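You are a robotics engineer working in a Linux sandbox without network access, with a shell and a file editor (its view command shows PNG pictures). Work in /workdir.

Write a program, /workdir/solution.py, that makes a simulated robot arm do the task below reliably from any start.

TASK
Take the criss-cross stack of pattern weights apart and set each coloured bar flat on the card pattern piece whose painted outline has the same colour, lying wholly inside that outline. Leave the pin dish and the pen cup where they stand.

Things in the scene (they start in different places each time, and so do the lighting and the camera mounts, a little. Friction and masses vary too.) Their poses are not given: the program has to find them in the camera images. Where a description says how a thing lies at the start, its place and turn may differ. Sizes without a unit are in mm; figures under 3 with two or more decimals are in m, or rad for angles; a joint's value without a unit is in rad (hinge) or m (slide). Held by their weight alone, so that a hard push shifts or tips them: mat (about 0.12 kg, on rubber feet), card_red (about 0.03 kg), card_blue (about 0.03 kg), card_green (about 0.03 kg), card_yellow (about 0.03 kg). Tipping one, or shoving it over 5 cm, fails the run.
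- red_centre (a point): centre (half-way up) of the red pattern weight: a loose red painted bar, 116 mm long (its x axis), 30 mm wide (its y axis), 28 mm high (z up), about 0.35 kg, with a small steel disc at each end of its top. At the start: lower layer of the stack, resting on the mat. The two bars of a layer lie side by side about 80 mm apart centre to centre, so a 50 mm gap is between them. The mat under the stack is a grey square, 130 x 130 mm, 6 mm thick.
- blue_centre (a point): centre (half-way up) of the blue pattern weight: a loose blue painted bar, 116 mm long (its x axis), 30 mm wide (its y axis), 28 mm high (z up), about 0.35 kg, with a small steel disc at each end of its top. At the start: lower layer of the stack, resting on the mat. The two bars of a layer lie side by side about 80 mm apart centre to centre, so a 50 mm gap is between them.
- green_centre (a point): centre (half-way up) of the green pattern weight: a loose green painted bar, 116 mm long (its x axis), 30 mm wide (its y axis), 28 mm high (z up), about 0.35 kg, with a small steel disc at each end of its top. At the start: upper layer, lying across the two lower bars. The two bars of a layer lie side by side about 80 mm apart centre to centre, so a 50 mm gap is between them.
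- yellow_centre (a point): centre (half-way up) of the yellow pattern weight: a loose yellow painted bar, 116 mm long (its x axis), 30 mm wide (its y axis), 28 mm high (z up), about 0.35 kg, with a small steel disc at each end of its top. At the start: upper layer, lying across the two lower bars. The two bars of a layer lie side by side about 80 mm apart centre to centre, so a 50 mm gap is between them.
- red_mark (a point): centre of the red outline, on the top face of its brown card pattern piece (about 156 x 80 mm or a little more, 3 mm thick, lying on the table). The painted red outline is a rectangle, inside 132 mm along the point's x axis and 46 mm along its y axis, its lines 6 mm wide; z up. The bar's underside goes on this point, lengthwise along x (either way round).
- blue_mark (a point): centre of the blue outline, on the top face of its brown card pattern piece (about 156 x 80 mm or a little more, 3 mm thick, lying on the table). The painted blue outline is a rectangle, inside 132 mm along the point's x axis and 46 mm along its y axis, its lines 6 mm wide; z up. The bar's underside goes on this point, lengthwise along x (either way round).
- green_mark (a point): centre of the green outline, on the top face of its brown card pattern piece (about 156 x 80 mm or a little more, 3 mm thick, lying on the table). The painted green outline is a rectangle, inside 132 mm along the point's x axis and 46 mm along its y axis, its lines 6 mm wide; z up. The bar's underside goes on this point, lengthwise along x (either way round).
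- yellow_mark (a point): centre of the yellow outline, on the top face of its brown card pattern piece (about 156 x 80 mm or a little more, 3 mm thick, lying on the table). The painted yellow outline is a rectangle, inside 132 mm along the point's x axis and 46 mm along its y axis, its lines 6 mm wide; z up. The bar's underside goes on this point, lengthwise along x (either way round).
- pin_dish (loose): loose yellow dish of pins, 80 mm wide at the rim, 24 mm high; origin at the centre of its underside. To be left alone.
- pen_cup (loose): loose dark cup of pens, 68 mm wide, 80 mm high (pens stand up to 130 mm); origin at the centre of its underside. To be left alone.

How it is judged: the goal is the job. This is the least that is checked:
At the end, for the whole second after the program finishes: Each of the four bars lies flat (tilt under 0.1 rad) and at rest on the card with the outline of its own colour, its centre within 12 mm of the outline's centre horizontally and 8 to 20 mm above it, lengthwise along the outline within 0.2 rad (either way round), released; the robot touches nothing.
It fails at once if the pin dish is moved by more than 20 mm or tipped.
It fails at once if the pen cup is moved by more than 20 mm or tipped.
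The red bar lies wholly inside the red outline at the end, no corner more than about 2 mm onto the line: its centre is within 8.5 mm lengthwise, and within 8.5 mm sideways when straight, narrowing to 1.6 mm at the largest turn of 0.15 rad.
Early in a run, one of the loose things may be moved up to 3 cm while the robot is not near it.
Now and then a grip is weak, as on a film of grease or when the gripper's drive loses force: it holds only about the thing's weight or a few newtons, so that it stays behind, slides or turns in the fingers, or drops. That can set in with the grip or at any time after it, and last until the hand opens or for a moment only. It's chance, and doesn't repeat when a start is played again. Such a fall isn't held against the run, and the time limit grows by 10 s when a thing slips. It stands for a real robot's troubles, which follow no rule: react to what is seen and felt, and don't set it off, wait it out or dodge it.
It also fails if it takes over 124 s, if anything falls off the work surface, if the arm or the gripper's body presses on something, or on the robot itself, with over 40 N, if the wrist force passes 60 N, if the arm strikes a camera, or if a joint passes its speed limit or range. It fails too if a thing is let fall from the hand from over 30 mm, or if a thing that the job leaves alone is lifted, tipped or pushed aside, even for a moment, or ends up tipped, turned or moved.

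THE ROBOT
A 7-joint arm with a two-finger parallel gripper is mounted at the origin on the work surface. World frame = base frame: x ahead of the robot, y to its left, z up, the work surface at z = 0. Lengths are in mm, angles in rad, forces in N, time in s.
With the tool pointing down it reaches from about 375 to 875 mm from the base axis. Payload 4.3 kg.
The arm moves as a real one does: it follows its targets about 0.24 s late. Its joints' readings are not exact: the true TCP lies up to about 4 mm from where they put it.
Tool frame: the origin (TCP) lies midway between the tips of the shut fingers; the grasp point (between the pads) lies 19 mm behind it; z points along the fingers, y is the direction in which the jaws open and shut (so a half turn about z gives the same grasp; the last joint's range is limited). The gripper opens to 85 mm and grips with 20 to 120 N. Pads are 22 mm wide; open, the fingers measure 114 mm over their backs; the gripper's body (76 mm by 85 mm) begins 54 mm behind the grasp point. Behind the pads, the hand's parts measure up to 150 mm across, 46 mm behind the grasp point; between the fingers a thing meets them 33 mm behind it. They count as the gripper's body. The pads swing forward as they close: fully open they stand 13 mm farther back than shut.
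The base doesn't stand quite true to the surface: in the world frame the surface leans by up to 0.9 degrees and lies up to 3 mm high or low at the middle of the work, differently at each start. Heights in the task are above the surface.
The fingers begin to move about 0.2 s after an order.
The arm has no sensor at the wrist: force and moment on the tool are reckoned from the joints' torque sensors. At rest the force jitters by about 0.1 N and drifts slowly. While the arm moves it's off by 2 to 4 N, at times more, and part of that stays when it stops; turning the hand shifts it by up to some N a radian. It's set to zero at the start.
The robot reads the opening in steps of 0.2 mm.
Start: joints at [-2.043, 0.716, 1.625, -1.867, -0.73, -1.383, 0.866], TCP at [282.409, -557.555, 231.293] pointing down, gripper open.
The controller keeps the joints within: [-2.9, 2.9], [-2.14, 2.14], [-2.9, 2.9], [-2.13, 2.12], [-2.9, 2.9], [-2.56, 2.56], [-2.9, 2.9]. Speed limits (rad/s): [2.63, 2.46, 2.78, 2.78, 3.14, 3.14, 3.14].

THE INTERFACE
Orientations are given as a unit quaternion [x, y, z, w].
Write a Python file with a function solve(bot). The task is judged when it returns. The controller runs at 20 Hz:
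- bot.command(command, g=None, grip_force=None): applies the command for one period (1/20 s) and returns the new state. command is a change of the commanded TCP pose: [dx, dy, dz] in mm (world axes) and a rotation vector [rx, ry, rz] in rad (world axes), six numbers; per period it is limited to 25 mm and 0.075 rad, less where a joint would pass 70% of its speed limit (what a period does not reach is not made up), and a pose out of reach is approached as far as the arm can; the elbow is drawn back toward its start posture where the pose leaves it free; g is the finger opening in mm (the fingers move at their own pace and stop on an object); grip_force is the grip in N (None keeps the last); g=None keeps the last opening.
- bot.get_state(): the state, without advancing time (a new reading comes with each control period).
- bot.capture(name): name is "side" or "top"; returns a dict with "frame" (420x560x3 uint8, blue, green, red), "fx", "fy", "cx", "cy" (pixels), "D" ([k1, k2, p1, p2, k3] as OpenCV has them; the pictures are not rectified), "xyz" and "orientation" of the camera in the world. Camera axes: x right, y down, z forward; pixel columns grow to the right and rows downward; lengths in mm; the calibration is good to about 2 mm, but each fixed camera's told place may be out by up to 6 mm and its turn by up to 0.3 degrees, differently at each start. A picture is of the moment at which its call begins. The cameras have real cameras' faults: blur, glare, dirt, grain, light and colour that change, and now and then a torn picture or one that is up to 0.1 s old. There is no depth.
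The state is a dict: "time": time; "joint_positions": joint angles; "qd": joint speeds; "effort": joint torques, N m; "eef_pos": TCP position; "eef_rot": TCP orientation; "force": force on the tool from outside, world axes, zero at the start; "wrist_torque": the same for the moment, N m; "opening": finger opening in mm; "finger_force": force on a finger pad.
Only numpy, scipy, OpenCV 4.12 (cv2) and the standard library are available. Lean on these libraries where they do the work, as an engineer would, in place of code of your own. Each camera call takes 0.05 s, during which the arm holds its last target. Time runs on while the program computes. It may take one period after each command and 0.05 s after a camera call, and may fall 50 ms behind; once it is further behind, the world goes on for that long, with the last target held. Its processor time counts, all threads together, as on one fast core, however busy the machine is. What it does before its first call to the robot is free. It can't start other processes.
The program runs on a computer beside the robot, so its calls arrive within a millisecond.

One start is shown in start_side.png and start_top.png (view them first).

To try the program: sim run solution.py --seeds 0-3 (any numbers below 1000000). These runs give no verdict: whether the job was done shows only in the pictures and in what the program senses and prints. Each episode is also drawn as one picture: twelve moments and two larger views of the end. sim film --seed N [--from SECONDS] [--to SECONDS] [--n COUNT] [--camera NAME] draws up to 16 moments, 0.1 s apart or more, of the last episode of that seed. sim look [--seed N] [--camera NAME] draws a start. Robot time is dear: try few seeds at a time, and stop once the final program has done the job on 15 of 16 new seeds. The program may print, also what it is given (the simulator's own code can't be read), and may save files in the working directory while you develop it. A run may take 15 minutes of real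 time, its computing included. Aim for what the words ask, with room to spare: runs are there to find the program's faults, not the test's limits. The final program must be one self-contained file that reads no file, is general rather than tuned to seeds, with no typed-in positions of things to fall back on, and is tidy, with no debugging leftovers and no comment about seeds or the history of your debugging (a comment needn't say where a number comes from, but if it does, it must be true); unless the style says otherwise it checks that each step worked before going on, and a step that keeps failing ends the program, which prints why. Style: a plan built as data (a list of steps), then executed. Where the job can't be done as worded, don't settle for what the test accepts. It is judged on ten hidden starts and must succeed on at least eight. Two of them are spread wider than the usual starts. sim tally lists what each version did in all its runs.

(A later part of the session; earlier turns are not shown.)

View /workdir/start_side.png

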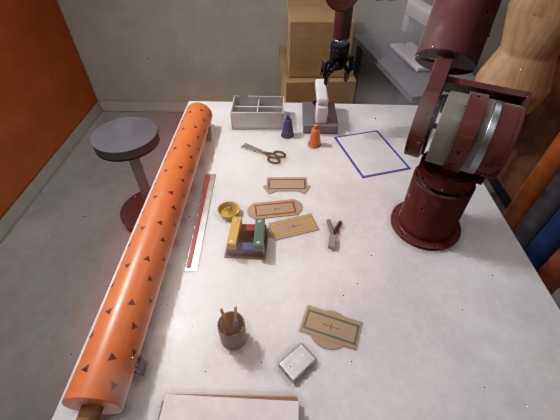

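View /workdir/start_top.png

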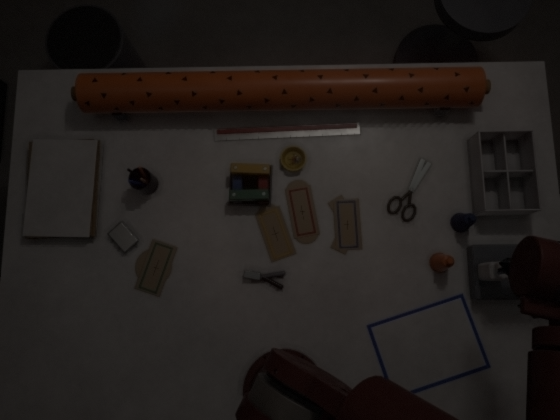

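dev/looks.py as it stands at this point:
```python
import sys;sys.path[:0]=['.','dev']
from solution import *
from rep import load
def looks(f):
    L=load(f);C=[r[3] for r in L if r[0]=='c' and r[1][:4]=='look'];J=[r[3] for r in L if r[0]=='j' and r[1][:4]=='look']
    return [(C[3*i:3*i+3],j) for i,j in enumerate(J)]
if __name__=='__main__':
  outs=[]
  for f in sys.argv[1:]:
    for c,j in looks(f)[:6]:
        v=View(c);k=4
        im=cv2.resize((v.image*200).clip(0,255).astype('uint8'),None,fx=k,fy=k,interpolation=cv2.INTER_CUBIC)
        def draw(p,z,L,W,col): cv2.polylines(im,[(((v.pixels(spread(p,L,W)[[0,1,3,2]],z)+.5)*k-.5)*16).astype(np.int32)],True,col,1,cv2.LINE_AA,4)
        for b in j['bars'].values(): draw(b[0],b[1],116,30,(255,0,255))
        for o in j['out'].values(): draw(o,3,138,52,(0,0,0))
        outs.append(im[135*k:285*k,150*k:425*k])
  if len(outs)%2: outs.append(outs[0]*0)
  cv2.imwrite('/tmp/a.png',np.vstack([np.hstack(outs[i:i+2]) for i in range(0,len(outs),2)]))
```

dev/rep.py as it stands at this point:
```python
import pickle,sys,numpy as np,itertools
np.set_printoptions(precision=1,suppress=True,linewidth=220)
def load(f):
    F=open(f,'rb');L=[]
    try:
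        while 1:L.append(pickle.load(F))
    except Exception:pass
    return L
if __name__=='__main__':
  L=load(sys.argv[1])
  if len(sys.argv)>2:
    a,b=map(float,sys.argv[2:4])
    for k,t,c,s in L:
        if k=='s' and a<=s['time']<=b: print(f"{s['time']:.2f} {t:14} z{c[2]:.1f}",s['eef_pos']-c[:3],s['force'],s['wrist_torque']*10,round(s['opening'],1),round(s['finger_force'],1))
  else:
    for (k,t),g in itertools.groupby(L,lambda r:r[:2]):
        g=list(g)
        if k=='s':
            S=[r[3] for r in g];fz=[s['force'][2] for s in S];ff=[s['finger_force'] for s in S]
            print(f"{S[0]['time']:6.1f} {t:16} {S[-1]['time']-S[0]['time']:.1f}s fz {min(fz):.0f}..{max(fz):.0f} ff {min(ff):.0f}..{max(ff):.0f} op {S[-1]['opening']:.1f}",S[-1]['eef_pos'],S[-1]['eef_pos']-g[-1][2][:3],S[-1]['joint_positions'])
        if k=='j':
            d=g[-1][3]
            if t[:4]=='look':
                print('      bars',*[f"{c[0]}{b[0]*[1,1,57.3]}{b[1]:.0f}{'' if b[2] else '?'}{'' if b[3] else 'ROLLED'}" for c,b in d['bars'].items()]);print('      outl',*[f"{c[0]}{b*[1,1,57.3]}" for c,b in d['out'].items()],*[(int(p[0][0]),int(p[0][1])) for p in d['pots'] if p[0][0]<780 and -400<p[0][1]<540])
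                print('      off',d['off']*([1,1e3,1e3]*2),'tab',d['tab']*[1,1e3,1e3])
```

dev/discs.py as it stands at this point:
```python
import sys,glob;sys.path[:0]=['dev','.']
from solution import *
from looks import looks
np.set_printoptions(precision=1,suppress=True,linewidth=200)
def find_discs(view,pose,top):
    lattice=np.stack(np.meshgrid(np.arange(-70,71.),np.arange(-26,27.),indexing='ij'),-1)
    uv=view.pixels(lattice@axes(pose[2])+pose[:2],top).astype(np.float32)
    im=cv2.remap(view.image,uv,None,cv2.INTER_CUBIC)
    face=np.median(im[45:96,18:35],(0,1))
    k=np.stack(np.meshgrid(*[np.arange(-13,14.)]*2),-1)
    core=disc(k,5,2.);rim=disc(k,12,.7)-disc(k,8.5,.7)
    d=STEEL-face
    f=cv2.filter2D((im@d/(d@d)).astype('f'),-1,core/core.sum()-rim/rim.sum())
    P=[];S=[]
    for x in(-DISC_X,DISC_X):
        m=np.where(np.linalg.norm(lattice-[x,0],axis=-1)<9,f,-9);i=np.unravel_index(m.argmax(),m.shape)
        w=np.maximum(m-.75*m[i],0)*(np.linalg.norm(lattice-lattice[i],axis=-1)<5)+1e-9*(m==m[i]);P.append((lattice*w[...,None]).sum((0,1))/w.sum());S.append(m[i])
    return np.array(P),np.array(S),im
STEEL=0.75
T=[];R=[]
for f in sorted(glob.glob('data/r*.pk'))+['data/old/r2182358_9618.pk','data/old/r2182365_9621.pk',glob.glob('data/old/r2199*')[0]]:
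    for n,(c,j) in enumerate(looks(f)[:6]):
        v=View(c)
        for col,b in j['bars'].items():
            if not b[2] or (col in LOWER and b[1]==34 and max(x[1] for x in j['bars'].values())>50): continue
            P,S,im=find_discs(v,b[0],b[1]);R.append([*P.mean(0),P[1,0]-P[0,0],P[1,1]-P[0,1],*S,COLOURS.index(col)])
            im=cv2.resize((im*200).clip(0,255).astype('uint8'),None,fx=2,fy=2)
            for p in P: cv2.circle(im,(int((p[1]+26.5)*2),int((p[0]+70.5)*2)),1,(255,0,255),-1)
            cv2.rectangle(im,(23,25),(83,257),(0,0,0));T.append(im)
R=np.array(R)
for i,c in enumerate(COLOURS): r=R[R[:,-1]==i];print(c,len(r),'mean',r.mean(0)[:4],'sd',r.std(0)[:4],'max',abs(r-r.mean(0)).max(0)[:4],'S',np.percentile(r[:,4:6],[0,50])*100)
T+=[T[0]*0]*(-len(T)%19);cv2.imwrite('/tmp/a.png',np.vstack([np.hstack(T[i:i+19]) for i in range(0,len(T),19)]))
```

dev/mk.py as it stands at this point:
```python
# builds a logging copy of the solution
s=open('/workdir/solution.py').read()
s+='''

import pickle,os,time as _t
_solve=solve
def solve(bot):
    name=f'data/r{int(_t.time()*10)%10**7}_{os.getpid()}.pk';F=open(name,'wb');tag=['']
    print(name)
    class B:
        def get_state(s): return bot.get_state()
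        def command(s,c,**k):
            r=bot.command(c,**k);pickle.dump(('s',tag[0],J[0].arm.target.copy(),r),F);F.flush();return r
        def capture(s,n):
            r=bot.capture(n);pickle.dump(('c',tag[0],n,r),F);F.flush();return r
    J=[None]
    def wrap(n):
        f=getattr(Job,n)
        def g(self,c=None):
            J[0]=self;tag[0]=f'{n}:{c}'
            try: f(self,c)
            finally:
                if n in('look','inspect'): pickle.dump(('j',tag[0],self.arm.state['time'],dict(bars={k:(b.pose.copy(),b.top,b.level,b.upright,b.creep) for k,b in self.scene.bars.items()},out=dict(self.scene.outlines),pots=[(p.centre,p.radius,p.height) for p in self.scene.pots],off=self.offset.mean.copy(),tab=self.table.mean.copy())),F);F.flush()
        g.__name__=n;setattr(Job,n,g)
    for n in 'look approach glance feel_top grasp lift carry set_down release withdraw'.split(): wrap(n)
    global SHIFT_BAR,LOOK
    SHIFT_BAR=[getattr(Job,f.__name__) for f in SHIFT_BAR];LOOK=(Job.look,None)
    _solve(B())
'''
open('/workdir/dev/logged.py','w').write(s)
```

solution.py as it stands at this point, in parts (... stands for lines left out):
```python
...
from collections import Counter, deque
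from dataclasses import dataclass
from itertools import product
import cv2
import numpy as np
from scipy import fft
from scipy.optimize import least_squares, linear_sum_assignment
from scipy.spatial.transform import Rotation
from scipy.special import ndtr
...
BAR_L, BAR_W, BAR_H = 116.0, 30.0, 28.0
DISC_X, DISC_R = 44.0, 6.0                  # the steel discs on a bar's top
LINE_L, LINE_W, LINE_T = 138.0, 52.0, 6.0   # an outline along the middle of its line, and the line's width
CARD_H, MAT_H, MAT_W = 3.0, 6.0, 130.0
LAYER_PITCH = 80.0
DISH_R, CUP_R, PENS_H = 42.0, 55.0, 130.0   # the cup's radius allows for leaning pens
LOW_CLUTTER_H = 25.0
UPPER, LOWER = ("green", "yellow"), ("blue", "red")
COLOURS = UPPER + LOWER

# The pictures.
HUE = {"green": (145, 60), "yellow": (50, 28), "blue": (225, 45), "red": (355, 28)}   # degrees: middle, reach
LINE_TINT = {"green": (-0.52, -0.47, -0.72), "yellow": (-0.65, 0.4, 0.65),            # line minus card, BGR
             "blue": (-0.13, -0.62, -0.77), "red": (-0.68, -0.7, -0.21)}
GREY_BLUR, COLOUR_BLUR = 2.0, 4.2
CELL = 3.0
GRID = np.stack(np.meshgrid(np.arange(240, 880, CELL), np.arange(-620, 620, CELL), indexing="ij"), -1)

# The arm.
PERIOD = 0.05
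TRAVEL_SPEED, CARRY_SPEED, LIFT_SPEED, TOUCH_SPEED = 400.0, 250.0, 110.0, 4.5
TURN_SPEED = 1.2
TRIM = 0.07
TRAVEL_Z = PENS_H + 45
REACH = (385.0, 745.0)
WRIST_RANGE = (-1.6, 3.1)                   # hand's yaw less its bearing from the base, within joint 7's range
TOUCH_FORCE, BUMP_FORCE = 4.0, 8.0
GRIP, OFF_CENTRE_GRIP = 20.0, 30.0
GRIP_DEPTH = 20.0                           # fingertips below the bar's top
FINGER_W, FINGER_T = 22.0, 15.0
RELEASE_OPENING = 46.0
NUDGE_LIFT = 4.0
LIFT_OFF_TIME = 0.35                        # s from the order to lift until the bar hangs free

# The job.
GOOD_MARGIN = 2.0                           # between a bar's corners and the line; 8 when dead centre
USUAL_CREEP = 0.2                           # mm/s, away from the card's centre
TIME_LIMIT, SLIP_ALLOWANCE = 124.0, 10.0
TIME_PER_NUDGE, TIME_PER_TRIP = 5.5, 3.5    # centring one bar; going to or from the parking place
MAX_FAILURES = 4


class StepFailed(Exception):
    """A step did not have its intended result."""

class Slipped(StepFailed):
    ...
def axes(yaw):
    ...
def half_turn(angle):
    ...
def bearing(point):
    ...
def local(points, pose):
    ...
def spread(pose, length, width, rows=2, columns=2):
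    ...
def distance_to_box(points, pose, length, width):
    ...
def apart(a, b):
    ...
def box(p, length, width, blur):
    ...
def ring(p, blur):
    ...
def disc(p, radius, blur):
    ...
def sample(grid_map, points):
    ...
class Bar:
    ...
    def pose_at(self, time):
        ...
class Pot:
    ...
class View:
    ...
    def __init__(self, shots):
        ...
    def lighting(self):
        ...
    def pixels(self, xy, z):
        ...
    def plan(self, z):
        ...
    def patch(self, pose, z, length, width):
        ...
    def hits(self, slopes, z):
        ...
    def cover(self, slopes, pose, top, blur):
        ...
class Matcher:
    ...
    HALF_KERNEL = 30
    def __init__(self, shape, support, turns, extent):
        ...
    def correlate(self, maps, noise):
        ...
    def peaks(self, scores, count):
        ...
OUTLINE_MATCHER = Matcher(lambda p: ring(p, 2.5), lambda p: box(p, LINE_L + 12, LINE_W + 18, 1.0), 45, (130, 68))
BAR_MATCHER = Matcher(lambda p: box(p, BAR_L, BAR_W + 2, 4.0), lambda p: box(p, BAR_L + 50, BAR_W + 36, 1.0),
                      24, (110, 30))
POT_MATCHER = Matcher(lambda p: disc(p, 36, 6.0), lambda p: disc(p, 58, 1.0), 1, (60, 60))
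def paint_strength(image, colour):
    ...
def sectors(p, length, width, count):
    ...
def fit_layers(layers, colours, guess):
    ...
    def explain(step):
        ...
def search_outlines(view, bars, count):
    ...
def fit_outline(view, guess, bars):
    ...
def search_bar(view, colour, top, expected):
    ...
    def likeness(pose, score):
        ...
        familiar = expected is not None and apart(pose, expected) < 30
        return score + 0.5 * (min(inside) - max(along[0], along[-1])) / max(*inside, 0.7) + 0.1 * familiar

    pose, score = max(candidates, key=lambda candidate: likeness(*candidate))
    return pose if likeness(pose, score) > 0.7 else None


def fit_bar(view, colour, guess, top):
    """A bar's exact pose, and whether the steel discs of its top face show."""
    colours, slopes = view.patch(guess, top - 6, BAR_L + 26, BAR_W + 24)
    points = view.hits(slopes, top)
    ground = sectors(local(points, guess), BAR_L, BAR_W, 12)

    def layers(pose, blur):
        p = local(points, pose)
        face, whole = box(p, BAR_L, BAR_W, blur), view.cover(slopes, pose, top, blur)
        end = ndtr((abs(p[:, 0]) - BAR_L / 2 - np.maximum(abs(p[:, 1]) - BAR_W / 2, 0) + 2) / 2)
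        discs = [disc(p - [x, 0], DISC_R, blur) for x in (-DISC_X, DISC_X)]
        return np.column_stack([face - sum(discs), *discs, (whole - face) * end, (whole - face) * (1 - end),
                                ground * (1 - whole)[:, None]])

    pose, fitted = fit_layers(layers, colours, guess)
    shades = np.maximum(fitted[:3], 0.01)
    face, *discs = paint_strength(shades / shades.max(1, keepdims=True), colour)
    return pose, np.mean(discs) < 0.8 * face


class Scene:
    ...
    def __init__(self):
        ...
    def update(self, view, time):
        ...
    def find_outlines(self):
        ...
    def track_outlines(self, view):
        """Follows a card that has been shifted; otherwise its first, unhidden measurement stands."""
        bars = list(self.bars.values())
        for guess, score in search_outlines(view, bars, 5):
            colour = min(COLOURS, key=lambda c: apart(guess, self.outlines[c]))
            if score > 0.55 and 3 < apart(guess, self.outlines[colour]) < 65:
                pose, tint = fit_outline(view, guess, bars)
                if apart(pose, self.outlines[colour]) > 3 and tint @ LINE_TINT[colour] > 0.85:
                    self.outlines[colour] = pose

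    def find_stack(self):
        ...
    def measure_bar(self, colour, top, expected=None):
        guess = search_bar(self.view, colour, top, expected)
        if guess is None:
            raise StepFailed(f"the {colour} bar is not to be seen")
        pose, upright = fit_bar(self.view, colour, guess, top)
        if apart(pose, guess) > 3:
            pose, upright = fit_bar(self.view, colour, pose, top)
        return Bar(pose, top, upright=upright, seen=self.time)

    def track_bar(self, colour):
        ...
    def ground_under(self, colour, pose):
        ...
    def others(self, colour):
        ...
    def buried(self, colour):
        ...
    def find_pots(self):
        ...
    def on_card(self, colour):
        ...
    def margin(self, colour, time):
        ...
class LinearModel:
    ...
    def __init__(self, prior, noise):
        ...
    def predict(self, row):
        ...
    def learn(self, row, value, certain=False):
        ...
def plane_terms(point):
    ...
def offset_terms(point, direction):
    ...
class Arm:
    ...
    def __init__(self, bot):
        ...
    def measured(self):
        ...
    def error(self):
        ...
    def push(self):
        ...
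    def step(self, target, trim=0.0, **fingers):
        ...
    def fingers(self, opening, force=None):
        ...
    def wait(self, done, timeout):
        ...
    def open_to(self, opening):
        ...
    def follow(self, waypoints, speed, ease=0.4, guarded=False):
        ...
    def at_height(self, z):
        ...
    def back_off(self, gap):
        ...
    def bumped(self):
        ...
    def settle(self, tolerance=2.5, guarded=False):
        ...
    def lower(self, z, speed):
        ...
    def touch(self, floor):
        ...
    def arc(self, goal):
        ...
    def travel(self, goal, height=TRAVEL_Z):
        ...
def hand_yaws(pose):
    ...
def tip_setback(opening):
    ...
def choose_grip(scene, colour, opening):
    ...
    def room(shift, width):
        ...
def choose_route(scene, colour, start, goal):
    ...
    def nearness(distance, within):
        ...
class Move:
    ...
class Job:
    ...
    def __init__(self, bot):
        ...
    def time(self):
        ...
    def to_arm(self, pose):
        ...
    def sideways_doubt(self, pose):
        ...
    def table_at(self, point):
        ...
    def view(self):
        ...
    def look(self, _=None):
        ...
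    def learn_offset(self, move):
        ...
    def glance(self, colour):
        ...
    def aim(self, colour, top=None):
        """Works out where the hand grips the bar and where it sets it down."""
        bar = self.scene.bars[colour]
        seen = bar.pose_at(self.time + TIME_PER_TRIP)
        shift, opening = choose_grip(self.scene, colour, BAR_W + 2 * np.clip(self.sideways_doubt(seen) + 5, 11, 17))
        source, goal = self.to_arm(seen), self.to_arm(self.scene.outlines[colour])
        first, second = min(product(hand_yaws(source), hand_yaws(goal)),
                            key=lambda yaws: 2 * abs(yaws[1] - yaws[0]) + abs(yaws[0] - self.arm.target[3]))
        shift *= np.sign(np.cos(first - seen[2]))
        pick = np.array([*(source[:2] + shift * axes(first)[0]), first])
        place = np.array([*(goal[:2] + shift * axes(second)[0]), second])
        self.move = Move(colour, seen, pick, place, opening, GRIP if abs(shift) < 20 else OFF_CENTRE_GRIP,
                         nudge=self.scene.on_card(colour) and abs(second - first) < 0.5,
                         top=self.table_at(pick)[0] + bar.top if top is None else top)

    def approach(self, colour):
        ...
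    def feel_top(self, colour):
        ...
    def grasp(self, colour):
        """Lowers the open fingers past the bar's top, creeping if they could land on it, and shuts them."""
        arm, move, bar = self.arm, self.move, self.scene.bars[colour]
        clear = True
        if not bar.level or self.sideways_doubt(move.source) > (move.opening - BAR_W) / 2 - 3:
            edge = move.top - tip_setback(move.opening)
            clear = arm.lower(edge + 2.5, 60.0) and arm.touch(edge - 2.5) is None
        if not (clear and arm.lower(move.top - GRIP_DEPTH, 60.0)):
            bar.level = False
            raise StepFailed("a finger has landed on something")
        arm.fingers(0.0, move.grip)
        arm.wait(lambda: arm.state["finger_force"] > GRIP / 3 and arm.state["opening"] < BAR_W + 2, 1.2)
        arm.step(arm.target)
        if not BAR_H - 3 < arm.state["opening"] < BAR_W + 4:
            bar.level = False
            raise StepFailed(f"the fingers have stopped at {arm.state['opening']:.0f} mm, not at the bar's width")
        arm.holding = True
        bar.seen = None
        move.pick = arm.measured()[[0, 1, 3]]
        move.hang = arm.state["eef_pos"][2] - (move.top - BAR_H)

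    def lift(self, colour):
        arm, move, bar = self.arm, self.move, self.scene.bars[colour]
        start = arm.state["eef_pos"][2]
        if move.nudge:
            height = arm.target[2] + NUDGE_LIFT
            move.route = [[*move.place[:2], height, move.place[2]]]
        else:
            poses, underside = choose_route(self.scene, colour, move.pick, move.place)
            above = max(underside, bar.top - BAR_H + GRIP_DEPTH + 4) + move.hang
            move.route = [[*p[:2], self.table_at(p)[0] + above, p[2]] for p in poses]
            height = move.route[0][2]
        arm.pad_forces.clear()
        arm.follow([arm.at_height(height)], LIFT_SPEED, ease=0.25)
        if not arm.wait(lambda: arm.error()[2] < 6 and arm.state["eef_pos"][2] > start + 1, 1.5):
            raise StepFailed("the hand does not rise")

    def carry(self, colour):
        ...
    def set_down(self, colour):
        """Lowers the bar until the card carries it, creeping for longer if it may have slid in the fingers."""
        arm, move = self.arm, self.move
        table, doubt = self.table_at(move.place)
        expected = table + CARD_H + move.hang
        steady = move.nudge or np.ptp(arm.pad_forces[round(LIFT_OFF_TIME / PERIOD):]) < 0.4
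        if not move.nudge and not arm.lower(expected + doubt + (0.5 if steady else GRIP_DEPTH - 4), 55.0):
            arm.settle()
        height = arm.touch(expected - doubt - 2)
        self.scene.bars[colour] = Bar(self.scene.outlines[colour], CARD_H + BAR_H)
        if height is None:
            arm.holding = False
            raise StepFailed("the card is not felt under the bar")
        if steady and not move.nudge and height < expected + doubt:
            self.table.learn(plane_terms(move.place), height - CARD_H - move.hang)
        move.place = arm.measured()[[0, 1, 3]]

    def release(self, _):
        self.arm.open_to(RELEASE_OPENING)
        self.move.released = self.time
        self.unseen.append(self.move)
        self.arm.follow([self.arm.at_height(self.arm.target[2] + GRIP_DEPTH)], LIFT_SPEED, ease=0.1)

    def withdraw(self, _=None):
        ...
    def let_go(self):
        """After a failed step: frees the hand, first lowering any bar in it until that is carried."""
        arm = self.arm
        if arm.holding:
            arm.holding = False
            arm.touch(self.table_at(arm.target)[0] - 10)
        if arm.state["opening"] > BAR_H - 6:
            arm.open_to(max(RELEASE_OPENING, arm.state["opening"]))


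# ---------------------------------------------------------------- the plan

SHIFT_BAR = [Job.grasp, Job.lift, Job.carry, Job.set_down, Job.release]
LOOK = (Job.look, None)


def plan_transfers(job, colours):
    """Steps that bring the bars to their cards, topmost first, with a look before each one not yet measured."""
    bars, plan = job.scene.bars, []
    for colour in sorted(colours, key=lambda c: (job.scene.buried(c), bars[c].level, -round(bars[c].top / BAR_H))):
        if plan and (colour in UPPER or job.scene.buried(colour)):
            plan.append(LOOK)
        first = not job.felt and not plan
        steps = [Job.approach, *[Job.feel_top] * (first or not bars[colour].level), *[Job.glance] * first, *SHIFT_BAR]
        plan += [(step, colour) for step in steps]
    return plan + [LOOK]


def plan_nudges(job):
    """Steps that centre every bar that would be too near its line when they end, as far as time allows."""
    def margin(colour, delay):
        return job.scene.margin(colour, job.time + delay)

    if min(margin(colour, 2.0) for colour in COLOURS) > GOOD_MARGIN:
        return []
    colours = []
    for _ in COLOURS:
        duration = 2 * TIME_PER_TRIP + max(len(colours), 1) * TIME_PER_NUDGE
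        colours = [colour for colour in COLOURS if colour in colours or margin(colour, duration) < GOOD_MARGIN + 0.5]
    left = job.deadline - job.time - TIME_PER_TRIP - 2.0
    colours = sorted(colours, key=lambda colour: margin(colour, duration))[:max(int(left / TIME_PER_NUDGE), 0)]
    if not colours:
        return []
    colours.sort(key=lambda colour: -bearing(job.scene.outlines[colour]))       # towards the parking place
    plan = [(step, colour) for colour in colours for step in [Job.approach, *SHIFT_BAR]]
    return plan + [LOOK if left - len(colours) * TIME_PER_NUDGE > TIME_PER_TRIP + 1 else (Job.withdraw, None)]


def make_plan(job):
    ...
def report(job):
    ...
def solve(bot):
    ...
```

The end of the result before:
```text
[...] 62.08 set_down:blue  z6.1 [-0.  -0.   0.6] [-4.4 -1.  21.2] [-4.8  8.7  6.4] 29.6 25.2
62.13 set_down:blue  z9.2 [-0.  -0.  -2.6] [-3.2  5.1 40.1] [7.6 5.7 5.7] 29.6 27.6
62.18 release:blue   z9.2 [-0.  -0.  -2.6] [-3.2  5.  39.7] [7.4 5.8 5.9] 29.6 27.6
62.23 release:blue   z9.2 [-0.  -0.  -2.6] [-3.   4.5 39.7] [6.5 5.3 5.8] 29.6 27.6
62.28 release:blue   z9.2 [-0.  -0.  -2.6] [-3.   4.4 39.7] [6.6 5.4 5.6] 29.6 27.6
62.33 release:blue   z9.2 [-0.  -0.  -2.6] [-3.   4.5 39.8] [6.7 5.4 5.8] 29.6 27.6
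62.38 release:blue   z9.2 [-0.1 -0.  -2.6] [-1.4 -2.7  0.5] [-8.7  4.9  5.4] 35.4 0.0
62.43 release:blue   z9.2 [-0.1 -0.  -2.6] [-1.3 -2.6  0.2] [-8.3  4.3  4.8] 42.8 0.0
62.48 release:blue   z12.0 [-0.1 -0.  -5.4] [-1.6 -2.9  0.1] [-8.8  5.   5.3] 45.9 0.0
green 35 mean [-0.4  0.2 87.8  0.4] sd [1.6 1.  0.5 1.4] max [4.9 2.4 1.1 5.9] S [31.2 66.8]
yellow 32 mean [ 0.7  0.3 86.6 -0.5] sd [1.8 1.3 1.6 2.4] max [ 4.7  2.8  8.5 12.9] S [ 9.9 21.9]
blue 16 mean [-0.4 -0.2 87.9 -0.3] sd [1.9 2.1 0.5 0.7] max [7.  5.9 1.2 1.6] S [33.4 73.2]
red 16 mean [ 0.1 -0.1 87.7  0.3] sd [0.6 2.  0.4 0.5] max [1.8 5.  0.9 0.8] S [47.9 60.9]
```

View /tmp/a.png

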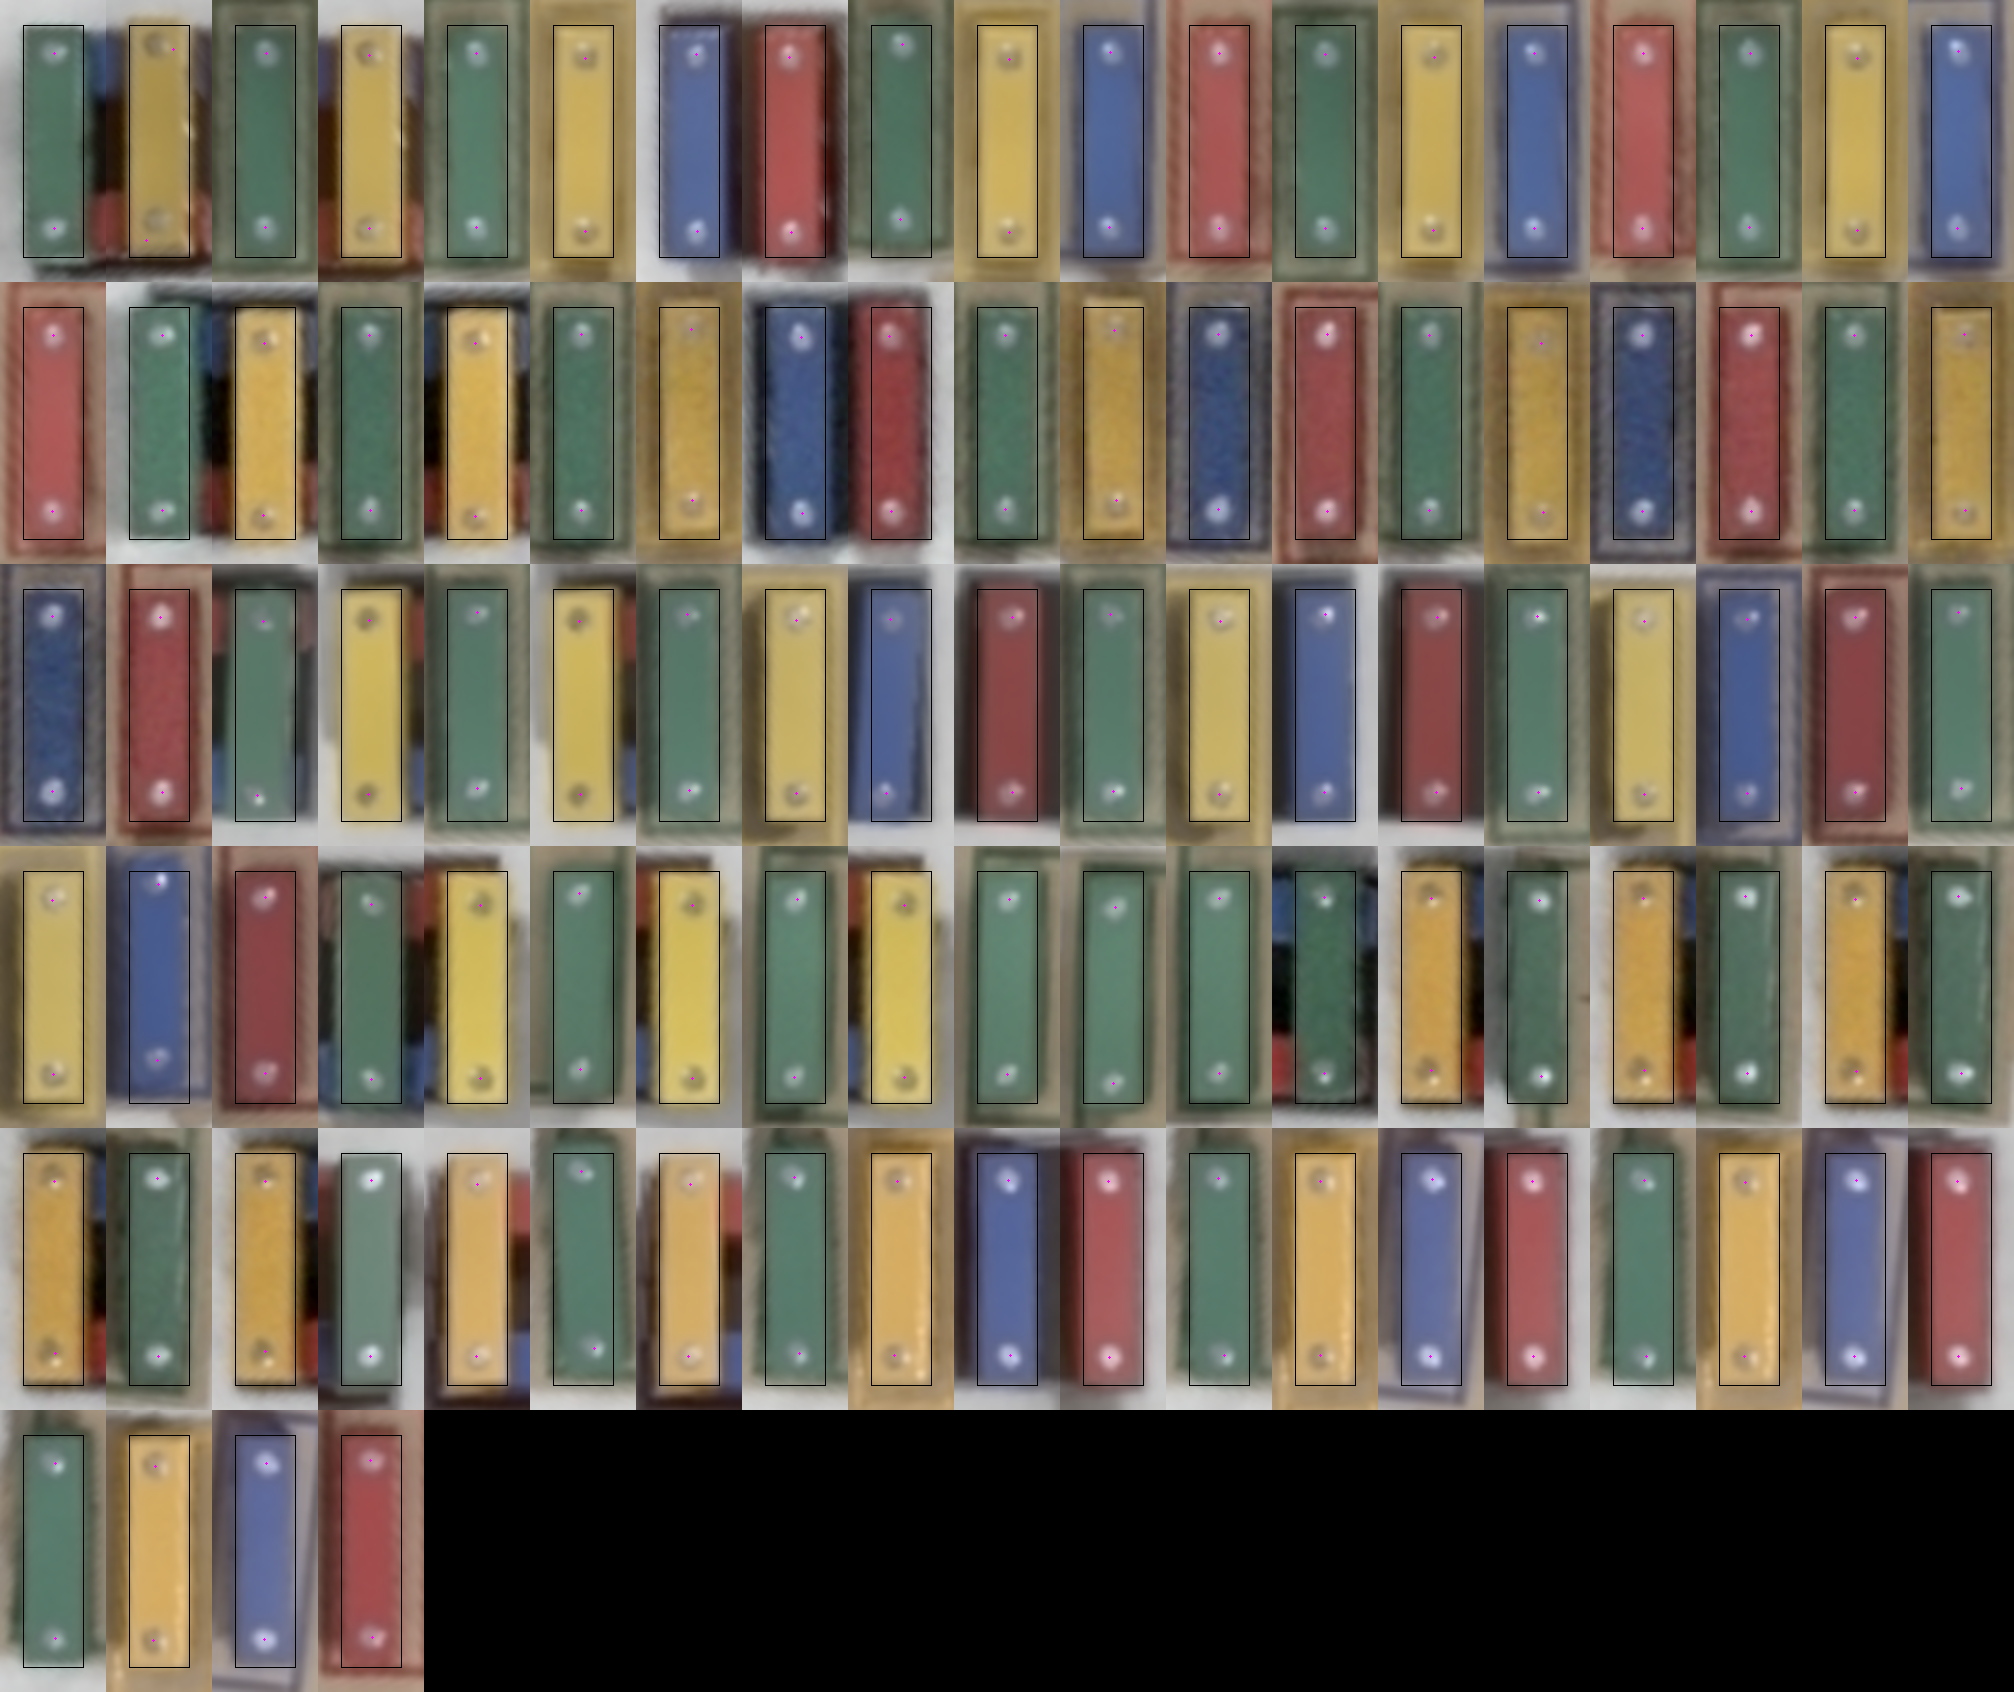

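```bash
cd /workdir; python3 - <<'E'
s=open('solution.py').read()
def R(a,b):
    global s
    assert s.count(a)==1,(s.count(a),a)
    s=s.replace(a,b)
R("GREY_BLUR, COLOUR_BLUR = 2.0, 4.2\n","GREY_BLUR, COLOUR_BLUR = 2.0, 4.2\nSTEEL = 0.75                                # brightness of the discs; the table's is 1\n")
R('''def fit_bar(view, colour, guess, top):
    """A bar's exact pose, and whether the steel discs of its top face show."""
''','''def pose_from_discs(view, pose, top):
    """A bar's pose from the two steel discs near where this pose puts them, or None if they don't show."""
    lattice = np.stack(np.meshgrid(np.arange(-70.0, 71), np.arange(-26.0, 27), indexing="ij"), -1)
    uv = view.pixels(lattice @ axes(pose[2]) + pose[:2], top).astype(np.float32)
    image = cv2.remap(view.image, uv, None, cv2.INTER_CUBIC)
    to_steel = STEEL - np.median(image[(abs(lattice) < [25, 8]).all(-1)], 0)
    offsets = np.stack(np.meshgrid(*[np.arange(-13.0, 14)] * 2), -1)
    core, rim = disc(offsets, 5, 2.0), disc(offsets, 12, 0.7) - disc(offsets, 8.5, 0.7)
    spots = cv2.filter2D(image @ to_steel / (to_steel @ to_steel), -1, core / core.sum() - rim / rim.sum())
    centres = []
    for x in (-DISC_X, DISC_X):
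        near = np.linalg.norm(lattice - [x, 0], axis=-1) < 10
        points, values = lattice[near], spots[near]
        if values.max() < 0.08:
            return None
        peak = np.linalg.norm(points - points[values.argmax()], axis=1) < 5
        centres.append(np.average(points, 0, np.maximum(values - 0.75 * values.max(), 0) * peak))
    span = centres[1] - centres[0]
    if abs(span[0] - 2 * DISC_X) > 5 or abs(span[1]) > 8:
        return None
    return pose + [*(np.mean(centres, 0) @ axes(pose[2])), bearing(span)]


def fit_bar(view, colour, guess, top):
    """A bar's exact pose, from its discs or else from its edges, and whether its top face is up."""
''')
R('''    shades = np.maximum(fitted[:3], 0.01)
''','''    exact = pose_from_discs(view, pose, top)
    if exact is not None:
        return exact, True
    shades = np.maximum(fitted[:3], 0.01)
''')
R('''        if apart(pose, guess) > 3:
''','''        if apart(pose, guess) > 6:
''')
R("400.0, 250.0, 110.0, 4.5","400.0, 250.0, 110.0, 3.2")
R("NUDGE_LIFT = 4.0\n","NUDGE_LIFT, NUDGE_GAP = 3.5, 1.5            # how high a bar is lifted for centring, and let go\n")
R('''arm.lower(move.top - GRIP_DEPTH, 60.0)):''','''arm.lower(move.top - GRIP_DEPTH - 1.5, 60.0)):''')
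R('''        arm.fingers(0.0, move.grip)
        arm.wait(lambda: arm.state["finger_force"] > GRIP / 3 and arm.state["opening"] < BAR_W + 2, 1.2)
        arm.step(arm.target)
''','''        arm.step(arm.target + [0, 0, 2.0, 0], g=0.0)      # rising a little, as the pads press the bar down
        arm.wait(lambda: arm.state["finger_force"] > GRIP / 3 and arm.state["opening"] < BAR_W + 2, 1.2)
''')
R('''        move.pick = arm.measured()[[0, 1, 3]]
''','''        reached = arm.measured()[[0, 1, 3]]
        move.place[:2] += local(reached[:2], move.pick)[0] * axes(move.place[2])[0]
        move.pick = reached
''')
R('''            height = arm.target[2] + NUDGE_LIFT
''','''            height = max(start, arm.target[2]) + NUDGE_LIFT
''')
R('''        steady = move.nudge or np.ptp(''','''        steady = np.ptp(''')
R("if not move.nudge and not arm.lower(","if not arm.lower(")
R("if steady and not move.nudge and height","if steady and height")
R('''        move.place = arm.measured()[[0, 1, 3]]

    def release(self, _):
''','''
    def ease_down(self, colour):
        """After a nudge: lowers the bar to just above where it was gripped, and lets the hand come to rest."""
        arm, move = self.arm, self.move
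        arm.follow([arm.at_height(arm.target[2] - NUDGE_LIFT + NUDGE_GAP)], 2 * TOUCH_SPEED, ease=0.1, guarded=True)
        arm.wait(lambda: np.linalg.norm(arm.error()[:2]) < 1.0 or arm.bumped(), 0.7)
        self.scene.bars[colour] = Bar(self.scene.outlines[colour], CARD_H + BAR_H)

    def release(self, _):
''')
R("arm, move = self.arm, self.move\n        arm.follow([arm.at_height(arm.target[2] - NUDGE","arm = self.arm\n        arm.follow([arm.at_height(arm.target[2] - NUDGE")
R("        self.move.released = self.time\n","        self.move.place, self.move.released = self.arm.measured()[[0, 1, 3]], self.time\n")
R('''SHIFT_BAR = [Job.grasp, Job.lift, Job.carry, Job.set_down, Job.release]
''','''TRANSFER = [Job.grasp, Job.lift, Job.carry, Job.set_down, Job.release]
NUDGE = [Job.grasp, Job.lift, Job.carry, Job.ease_down, Job.release]
''')
R("*[Job.glance] * first, *SHIFT_BAR]","*[Job.glance] * first, *TRANSFER]")
R("[Job.approach, *SHIFT_BAR]","[Job.approach, *NUDGE]")
R("nudge=self.scene.on_card(colour) and abs(second - first) < 0.5,","nudge=self.scene.on_card(colour),")
open('solution.py','w').write(s)
E
sed -i "s/set_down release withdraw/set_down ease_down release withdraw/; s/global SHIFT_BAR,LOOK/global TRANSFER,NUDGE,LOOK/; s/SHIFT_BAR=\[getattr(Job,f.__name__) for f in SHIFT_BAR\]/TRANSFER,NUDGE=[[getattr(Job,f.__name__) for f in l] for l in (TRANSFER,NUDGE)]/" dev/mk.py; python3 dev/mk.py
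OMP_NUM_THREADS=1 python3 - <<'E'
import sys,glob;sys.path[:0]=['dev','.']
from solution import *
from looks import looks
np.set_printoptions(precision=1,suppress=True,linewidth=200)
for f in sorted(glob.glob('data/r*.pk')):
    LL=looks(f);ref=LL[1][1]['out']
    for c,j in LL[1:]:
        v=View(c);bars=[Bar(fit_bar(v,k,b[0],b[1])[0] if b[1]==31 else b[0],b[1]) for k,b in j['bars'].items()]
        print(f[-9:],*[f"{k[0]}{'*' if j['bars'][k][1]==31 else ' '}{local(fit_outline(v,o,bars)[0][:2],o)}{local(b.pose[:2],o) if b.top==31 else ''}" for (k,o),b in zip(ref.items(),bars)])
E
```

```text
_20673.pk g*[0.4 0.1][-0.1 -1.2] y [1.  0.1] b [-0.1 -0. ] r [-0.1 -0. ]
_20673.pk g*[ 0.7 -0. ][ 2.3 -1.4] y*[4.5 0.9][-0.6 -0.4] b [-0.2 -0. ] r [-0.2 -0. ]
_20673.pk g*[0.9 0. ][ 8.1 -1.3] y*[3.1 0.5][-3.7 -0.5] b*[0.5 0.4][6.7 1.3] r*[0.9 0.5][3.8 0.4]
_20673.pk g*[-0.1  0.1][-6.  -0.8] y*[6.5 2.1][3.1 0.8] b*[0.5 0.6][0.9 1.1] r*[0.9 0.4][7.1 0.3]
_20673.pk g*[0.7 0. ][ 1.2 -0.9] y*[6.8 2. ][4.9 0.9] b*[0.5 0.5][2.4 1. ] r*[1.2 1.8][-1.2 -0.8]
_20676.pk g*[0.  0.2][-0.1 -2. ] y [0.1 0.1] b [-0.  0.] r [0. 0.]
_20676.pk g*[0.1 0.2][ 0.6 -2. ] y*[ 0.6 -0. ][ 2.8 -1.1] b [-0.1  0. ] r [-0.1  0. ]
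_20676.pk g*[0.2 0.2][ 2.7 -2.3] y*[0.7 0. ][ 5.5 -1.4] b*[0.1 0. ][2.3 3. ] r*[-0.6 -0.2][-6.2  0.9]
_20676.pk g*[0.2 0.2][ 4.7 -2.1] y*[1.1 0.1][-5.1  2. ] b*[ 0.1 -0. ][-3.   1.3] r*[2.3 1.7][2.  0.5]
_20676.pk g*[0.2 0.5][-0.8  2. ] y*[ 1.1 -0.5][4.9 1.7] b*[0.1 0.1][1.4 1. ] r*[2.6 1.7][3.8 0.3]
_20675.pk g*[ 0.3 -0.1][-1.7  1.5] y [0. 0.] b [ 0. -0.] r [ 0. -0.]
_20675.pk g*[ 0.2 -0.2][-2.8  1.4] y*[ 1.8 -7.8][-3.9 -0.1] b [0. 0.] r [-0. -0.]
_20675.pk g*[ 0.2 -0.2][-3.4  1. ] y*[ 1.6 -7.6][-5.5  0. ] b [0. 0.] r [-0. -0.]
_20675.pk g*[-0.1 -0.1][-6.  2.] y*[ 0.4 -7.2][-10.5   0.3] b*[-0.3  0. ][-4.8  0.2] r*[ 0.  -0.6][-4.9 -0.2]
_20675.pk g*[ 0.3 -0.4][-2.3  0.1] y*[ 1.3 -6.9][4.9 1.1] b*[ 0.2 -0.4][ 2.8 -0. ] r*[ 0.8 -0.8][ 2.1 -0.3]
_20675.pk g*[ 0.1 -0.3][-3.8  0.8] y*[ 2.  -7.6][-1.8  0.8] b*[-0.3 -0.4][-12.3  -0. ] r*[ 0.5 -0.8][-2.9 -1.3]
```

```bash
cd /workdir; python3 - <<'E'
s=open('solution.py').read()
def R(a,b):
    global s
    assert s.count(a)==1,(s.count(a),a)
    s=s.replace(a,b)
R('''            if score > 0.55 and 3 < apart(guess, self.outlines[colour]) < 65:
                pose, tint = fit_outline(view, guess, bars)
                if apart(pose, self.outlines[colour]) > 3 and tint @ LINE_TINT[colour] > 0.85:
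''','''            if score > 0.55 and apart(guess, self.outlines[colour]) < 65:
                pose, tint = fit_outline(view, guess, bars)
                # The yellow line is so faint that a bar's shadow on the card misleads the fit.
                faint = colour == "yellow" and any(np.linalg.norm((bar.pose - pose)[:2]) < 70 for bar in bars)
                if apart(pose, self.outlines[colour]) > (13 if faint else 2) and tint @ LINE_TINT[colour] > 0.85:
''')
R("= 5.5, 3.5 ","= 5.8, 3.5 ")
open('solution.py','w').write(s)
E
cat > dev/brief.sh <<'E'
for f in data/r*.pk; do echo $f; python3 dev/rep.py $f | awk '/fz/{split($5,a,"\\.\\."); n=$2; sub(/:.*/,"",n); if(a[2]>m[n])m[n]=a[2]; t[n]=t[n]" "$3} END{for(k in m)print "  "k,"maxF",m[k],t[k]}'; done
E
python3 dev/mk.py; mv data/r*.pk data/old; sim run dev/logged.py --seeds 5-8; bash dev/brief.sh
```

```text
seed 5: ran (71.24 s, 3.09 s of it while the program computed)
  peaks (forces smoothed over 0.04 s; joint_speed as a share of its limit): {'wrist_N': 25.0, 'joint_speed': 0.67}
  printed:
    data/r2215631_25857.pk
     26.2 s  green bar laid, margin to its line 5.7 mm
     43.7 s  yellow bar laid, margin to its line 6.9 mm
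     69.9 s  blue bar laid, margin to its line 4.1 mm
     69.9 s  red bar laid, margin to its line 4.9 mm
    Finished after 69.9 s.
    green: 2.2 mm inside its line
    yellow: 3.1 mm inside its line
    blue: 4.1 mm inside its line
    red: 4.9 mm inside its line
seed 6: ran (69.98 s, 2.52 s of it while the program computed)
  peaks (forces smoothed over 0.04 s; joint_speed as a share of its limit): {'wrist_N': 18.36, 'joint_speed': 0.66}
  printed:
    data/r2215634_25860.pk
     25.1 s  green bar laid, margin to its line 5.1 mm
     39.6 s  yellow bar laid, margin to its line 6.5 mm
     68.7 s  blue bar laid, margin to its line 4.7 mm
     68.7 s  red bar laid, margin to its line 4.4 mm
    Finished after 68.7 s.
    green: 4.7 mm inside its line
    yellow: 3.5 mm inside its line
    blue: 4.7 mm inside its line
    red: 4.4 mm inside its line
seed 7: ran (119.37 s, 4.03 s of it while the program computed)
  peaks (forces smoothed over 0.04 s; joint_speed as a share of its limit): {'wrist_N': 19.15, 'joint_speed': 0.67}
  printed:
    data/r2215638_25862.pk
     24.1 s  green bar laid, margin to its line 3.3 mm
     42.0 s  yellow bar laid, margin to its line 4.6 mm
     67.2 s  blue bar laid, margin to its line 4.6 mm
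     67.2 s  red bar laid, margin to its line 4.7 mm
     94.7 s  red bar laid, margin to its line 6.0 mm
     94.7 s  green bar laid, margin to its line 2.0 mm
     94.7 s  blue bar laid, margin to its line 5.1 mm
     94.7 s  yellow bar laid, margin to its line 2.6 mm
    118.1 s  green bar laid, margin to its line 4.9 mm
    118.1 s  blue bar laid, margin to its line 3.5 mm
    118.1 s  yellow bar laid, margin to its line 2.7 mm
    Finished after 118.1 s.
    green: 4.9 mm inside its line
    yellow: 2.7 mm inside its line
    blue: 3.5 mm inside its line
    red: 4.4 mm inside its line
seed 8: ran (85.86 s, 3.66 s of it while the program computed)
  peaks (forces smoothed over 0.04 s; joint_speed as a share of its limit): {'wrist_N': 24.63, 'joint_speed': 0.66}
  printed:
    data/r2215644_25861.pk
     26.5 s  green bar laid, margin to its line 4.7 mm
     42.8 s  yellow bar laid, margin to its line 5.3 mm
     69.2 s  blue bar laid, margin to its line 4.9 mm
     69.2 s  red bar laid, margin to its line 7.1 mm
     84.6 s  green bar laid, margin to its line 3.8 mm
     84.6 s  blue bar laid, margin to its line 5.2 mm
    Finished after 84.6 s.
    green: 3.8 mm inside its line
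    yellow: 3.2 mm inside its line
    blue: 5.2 mm inside its line
    red: 7.0 mm inside its line
seed 5 drawn, picture: /workdir/pics/film_22_5.png
seed 6 drawn, picture: /workdir/pics/film_22_6.png
seed 7 drawn, picture: /workdir/pics/film_22_7.png
seed 8 drawn, picture: /workdir/pics/film_22_8.png
4 run
data/r2215631_25857.pk
  carry maxF   2.8s 3.6s 3.5s 2.6s
  approach maxF 3  3.1s 3.0s 3.1s 1.8s
  feel_top maxF 18  5.1s
  lift maxF 17  0.7s 0.5s 0.8s 0.7s
  grasp maxF 16  3.4s 1.4s 1.3s 1.3s
  release maxF 25  0.5s 0.5s 0.5s 0.5s
  set_down maxF 25  5.4s 3.1s 3.6s 3.4s
  look maxF 2  0.0s 2.4s 0.0s 4.1s 0.0s 1.7s 0.0s
data/r2215634_25860.pk
  carry maxF   2.1s 2.9s 3.2s 4.5s
  approach maxF 3  2.9s 2.8s 2.9s 1.8s
  feel_top maxF 11  5.5s
  lift maxF 6  1.3s 0.5s 0.8s 0.7s
  grasp maxF 11  3.3s 1.3s 1.2s 1.2s
  release maxF 19  0.5s 0.5s 0.5s 0.5s
  set_down maxF 20  3.9s 2.7s 5.8s 2.9s
  look maxF 3  0.0s 3.2s 0.0s 2.5s 0.0s 1.8s 0.0s
data/r2215638_25862.pk
  carry maxF 2  2.4s 2.9s 1.2s 3.6s 0.2s 0.4s 0.2s 0.4s 0.3s 0.2s 0.3s
  approach maxF 3  2.9s 3.1s 2.4s 1.6s 3.2s 2.0s 2.5s 3.3s 3.5s 2.5s 3.3s
  feel_top maxF 13  5.0s
  lift maxF 19  0.8s 0.5s 0.8s 0.7s 0.2s 0.3s 0.3s 0.2s 0.2s 0.4s 0.2s
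  grasp maxF 24  3.3s 2.4s 1.4s 1.4s 1.3s 1.4s 1.3s 2.2s 1.3s 1.4s 2.2s
  release maxF 17  0.5s 0.5s 0.5s 0.5s 0.5s 0.5s 0.5s 0.5s 0.5s 0.5s 0.5s
  set_down maxF 12  3.5s 5.2s 3.5s 3.1s
  ease_down maxF 2  0.4s 0.3s 0.3s 0.8s 0.6s 0.3s 1.1s
  look maxF 3  0.0s 3.4s 0.0s 2.2s 0.0s 3.1s 0.0s 2.2s 0.0s 2.2s 0.0s
data/r2215644_25861.pk
  carry maxF   3.3s 3.9s 3.9s 2.8s 0.4s 0.4s
  approach maxF 2  2.9s 3.1s 3.2s 1.7s 3.5s 2.3s
  feel_top maxF 16  5.8s
  lift maxF 12  0.7s 0.5s 0.8s 0.6s 0.3s 0.3s
  grasp maxF 16  3.4s 1.3s 1.3s 1.3s 1.3s 1.3s
  release maxF 27  0.5s 0.5s 0.5s 0.5s 0.5s 0.5s
  set_down maxF 30  4.0s 3.7s 3.4s 2.3s
  ease_down maxF   0.3s 0.3s
  look maxF 2  0.0s 3.5s 0.0s 1.9s 0.0s 2.6s 0.0s 2.2s 0.0s
```

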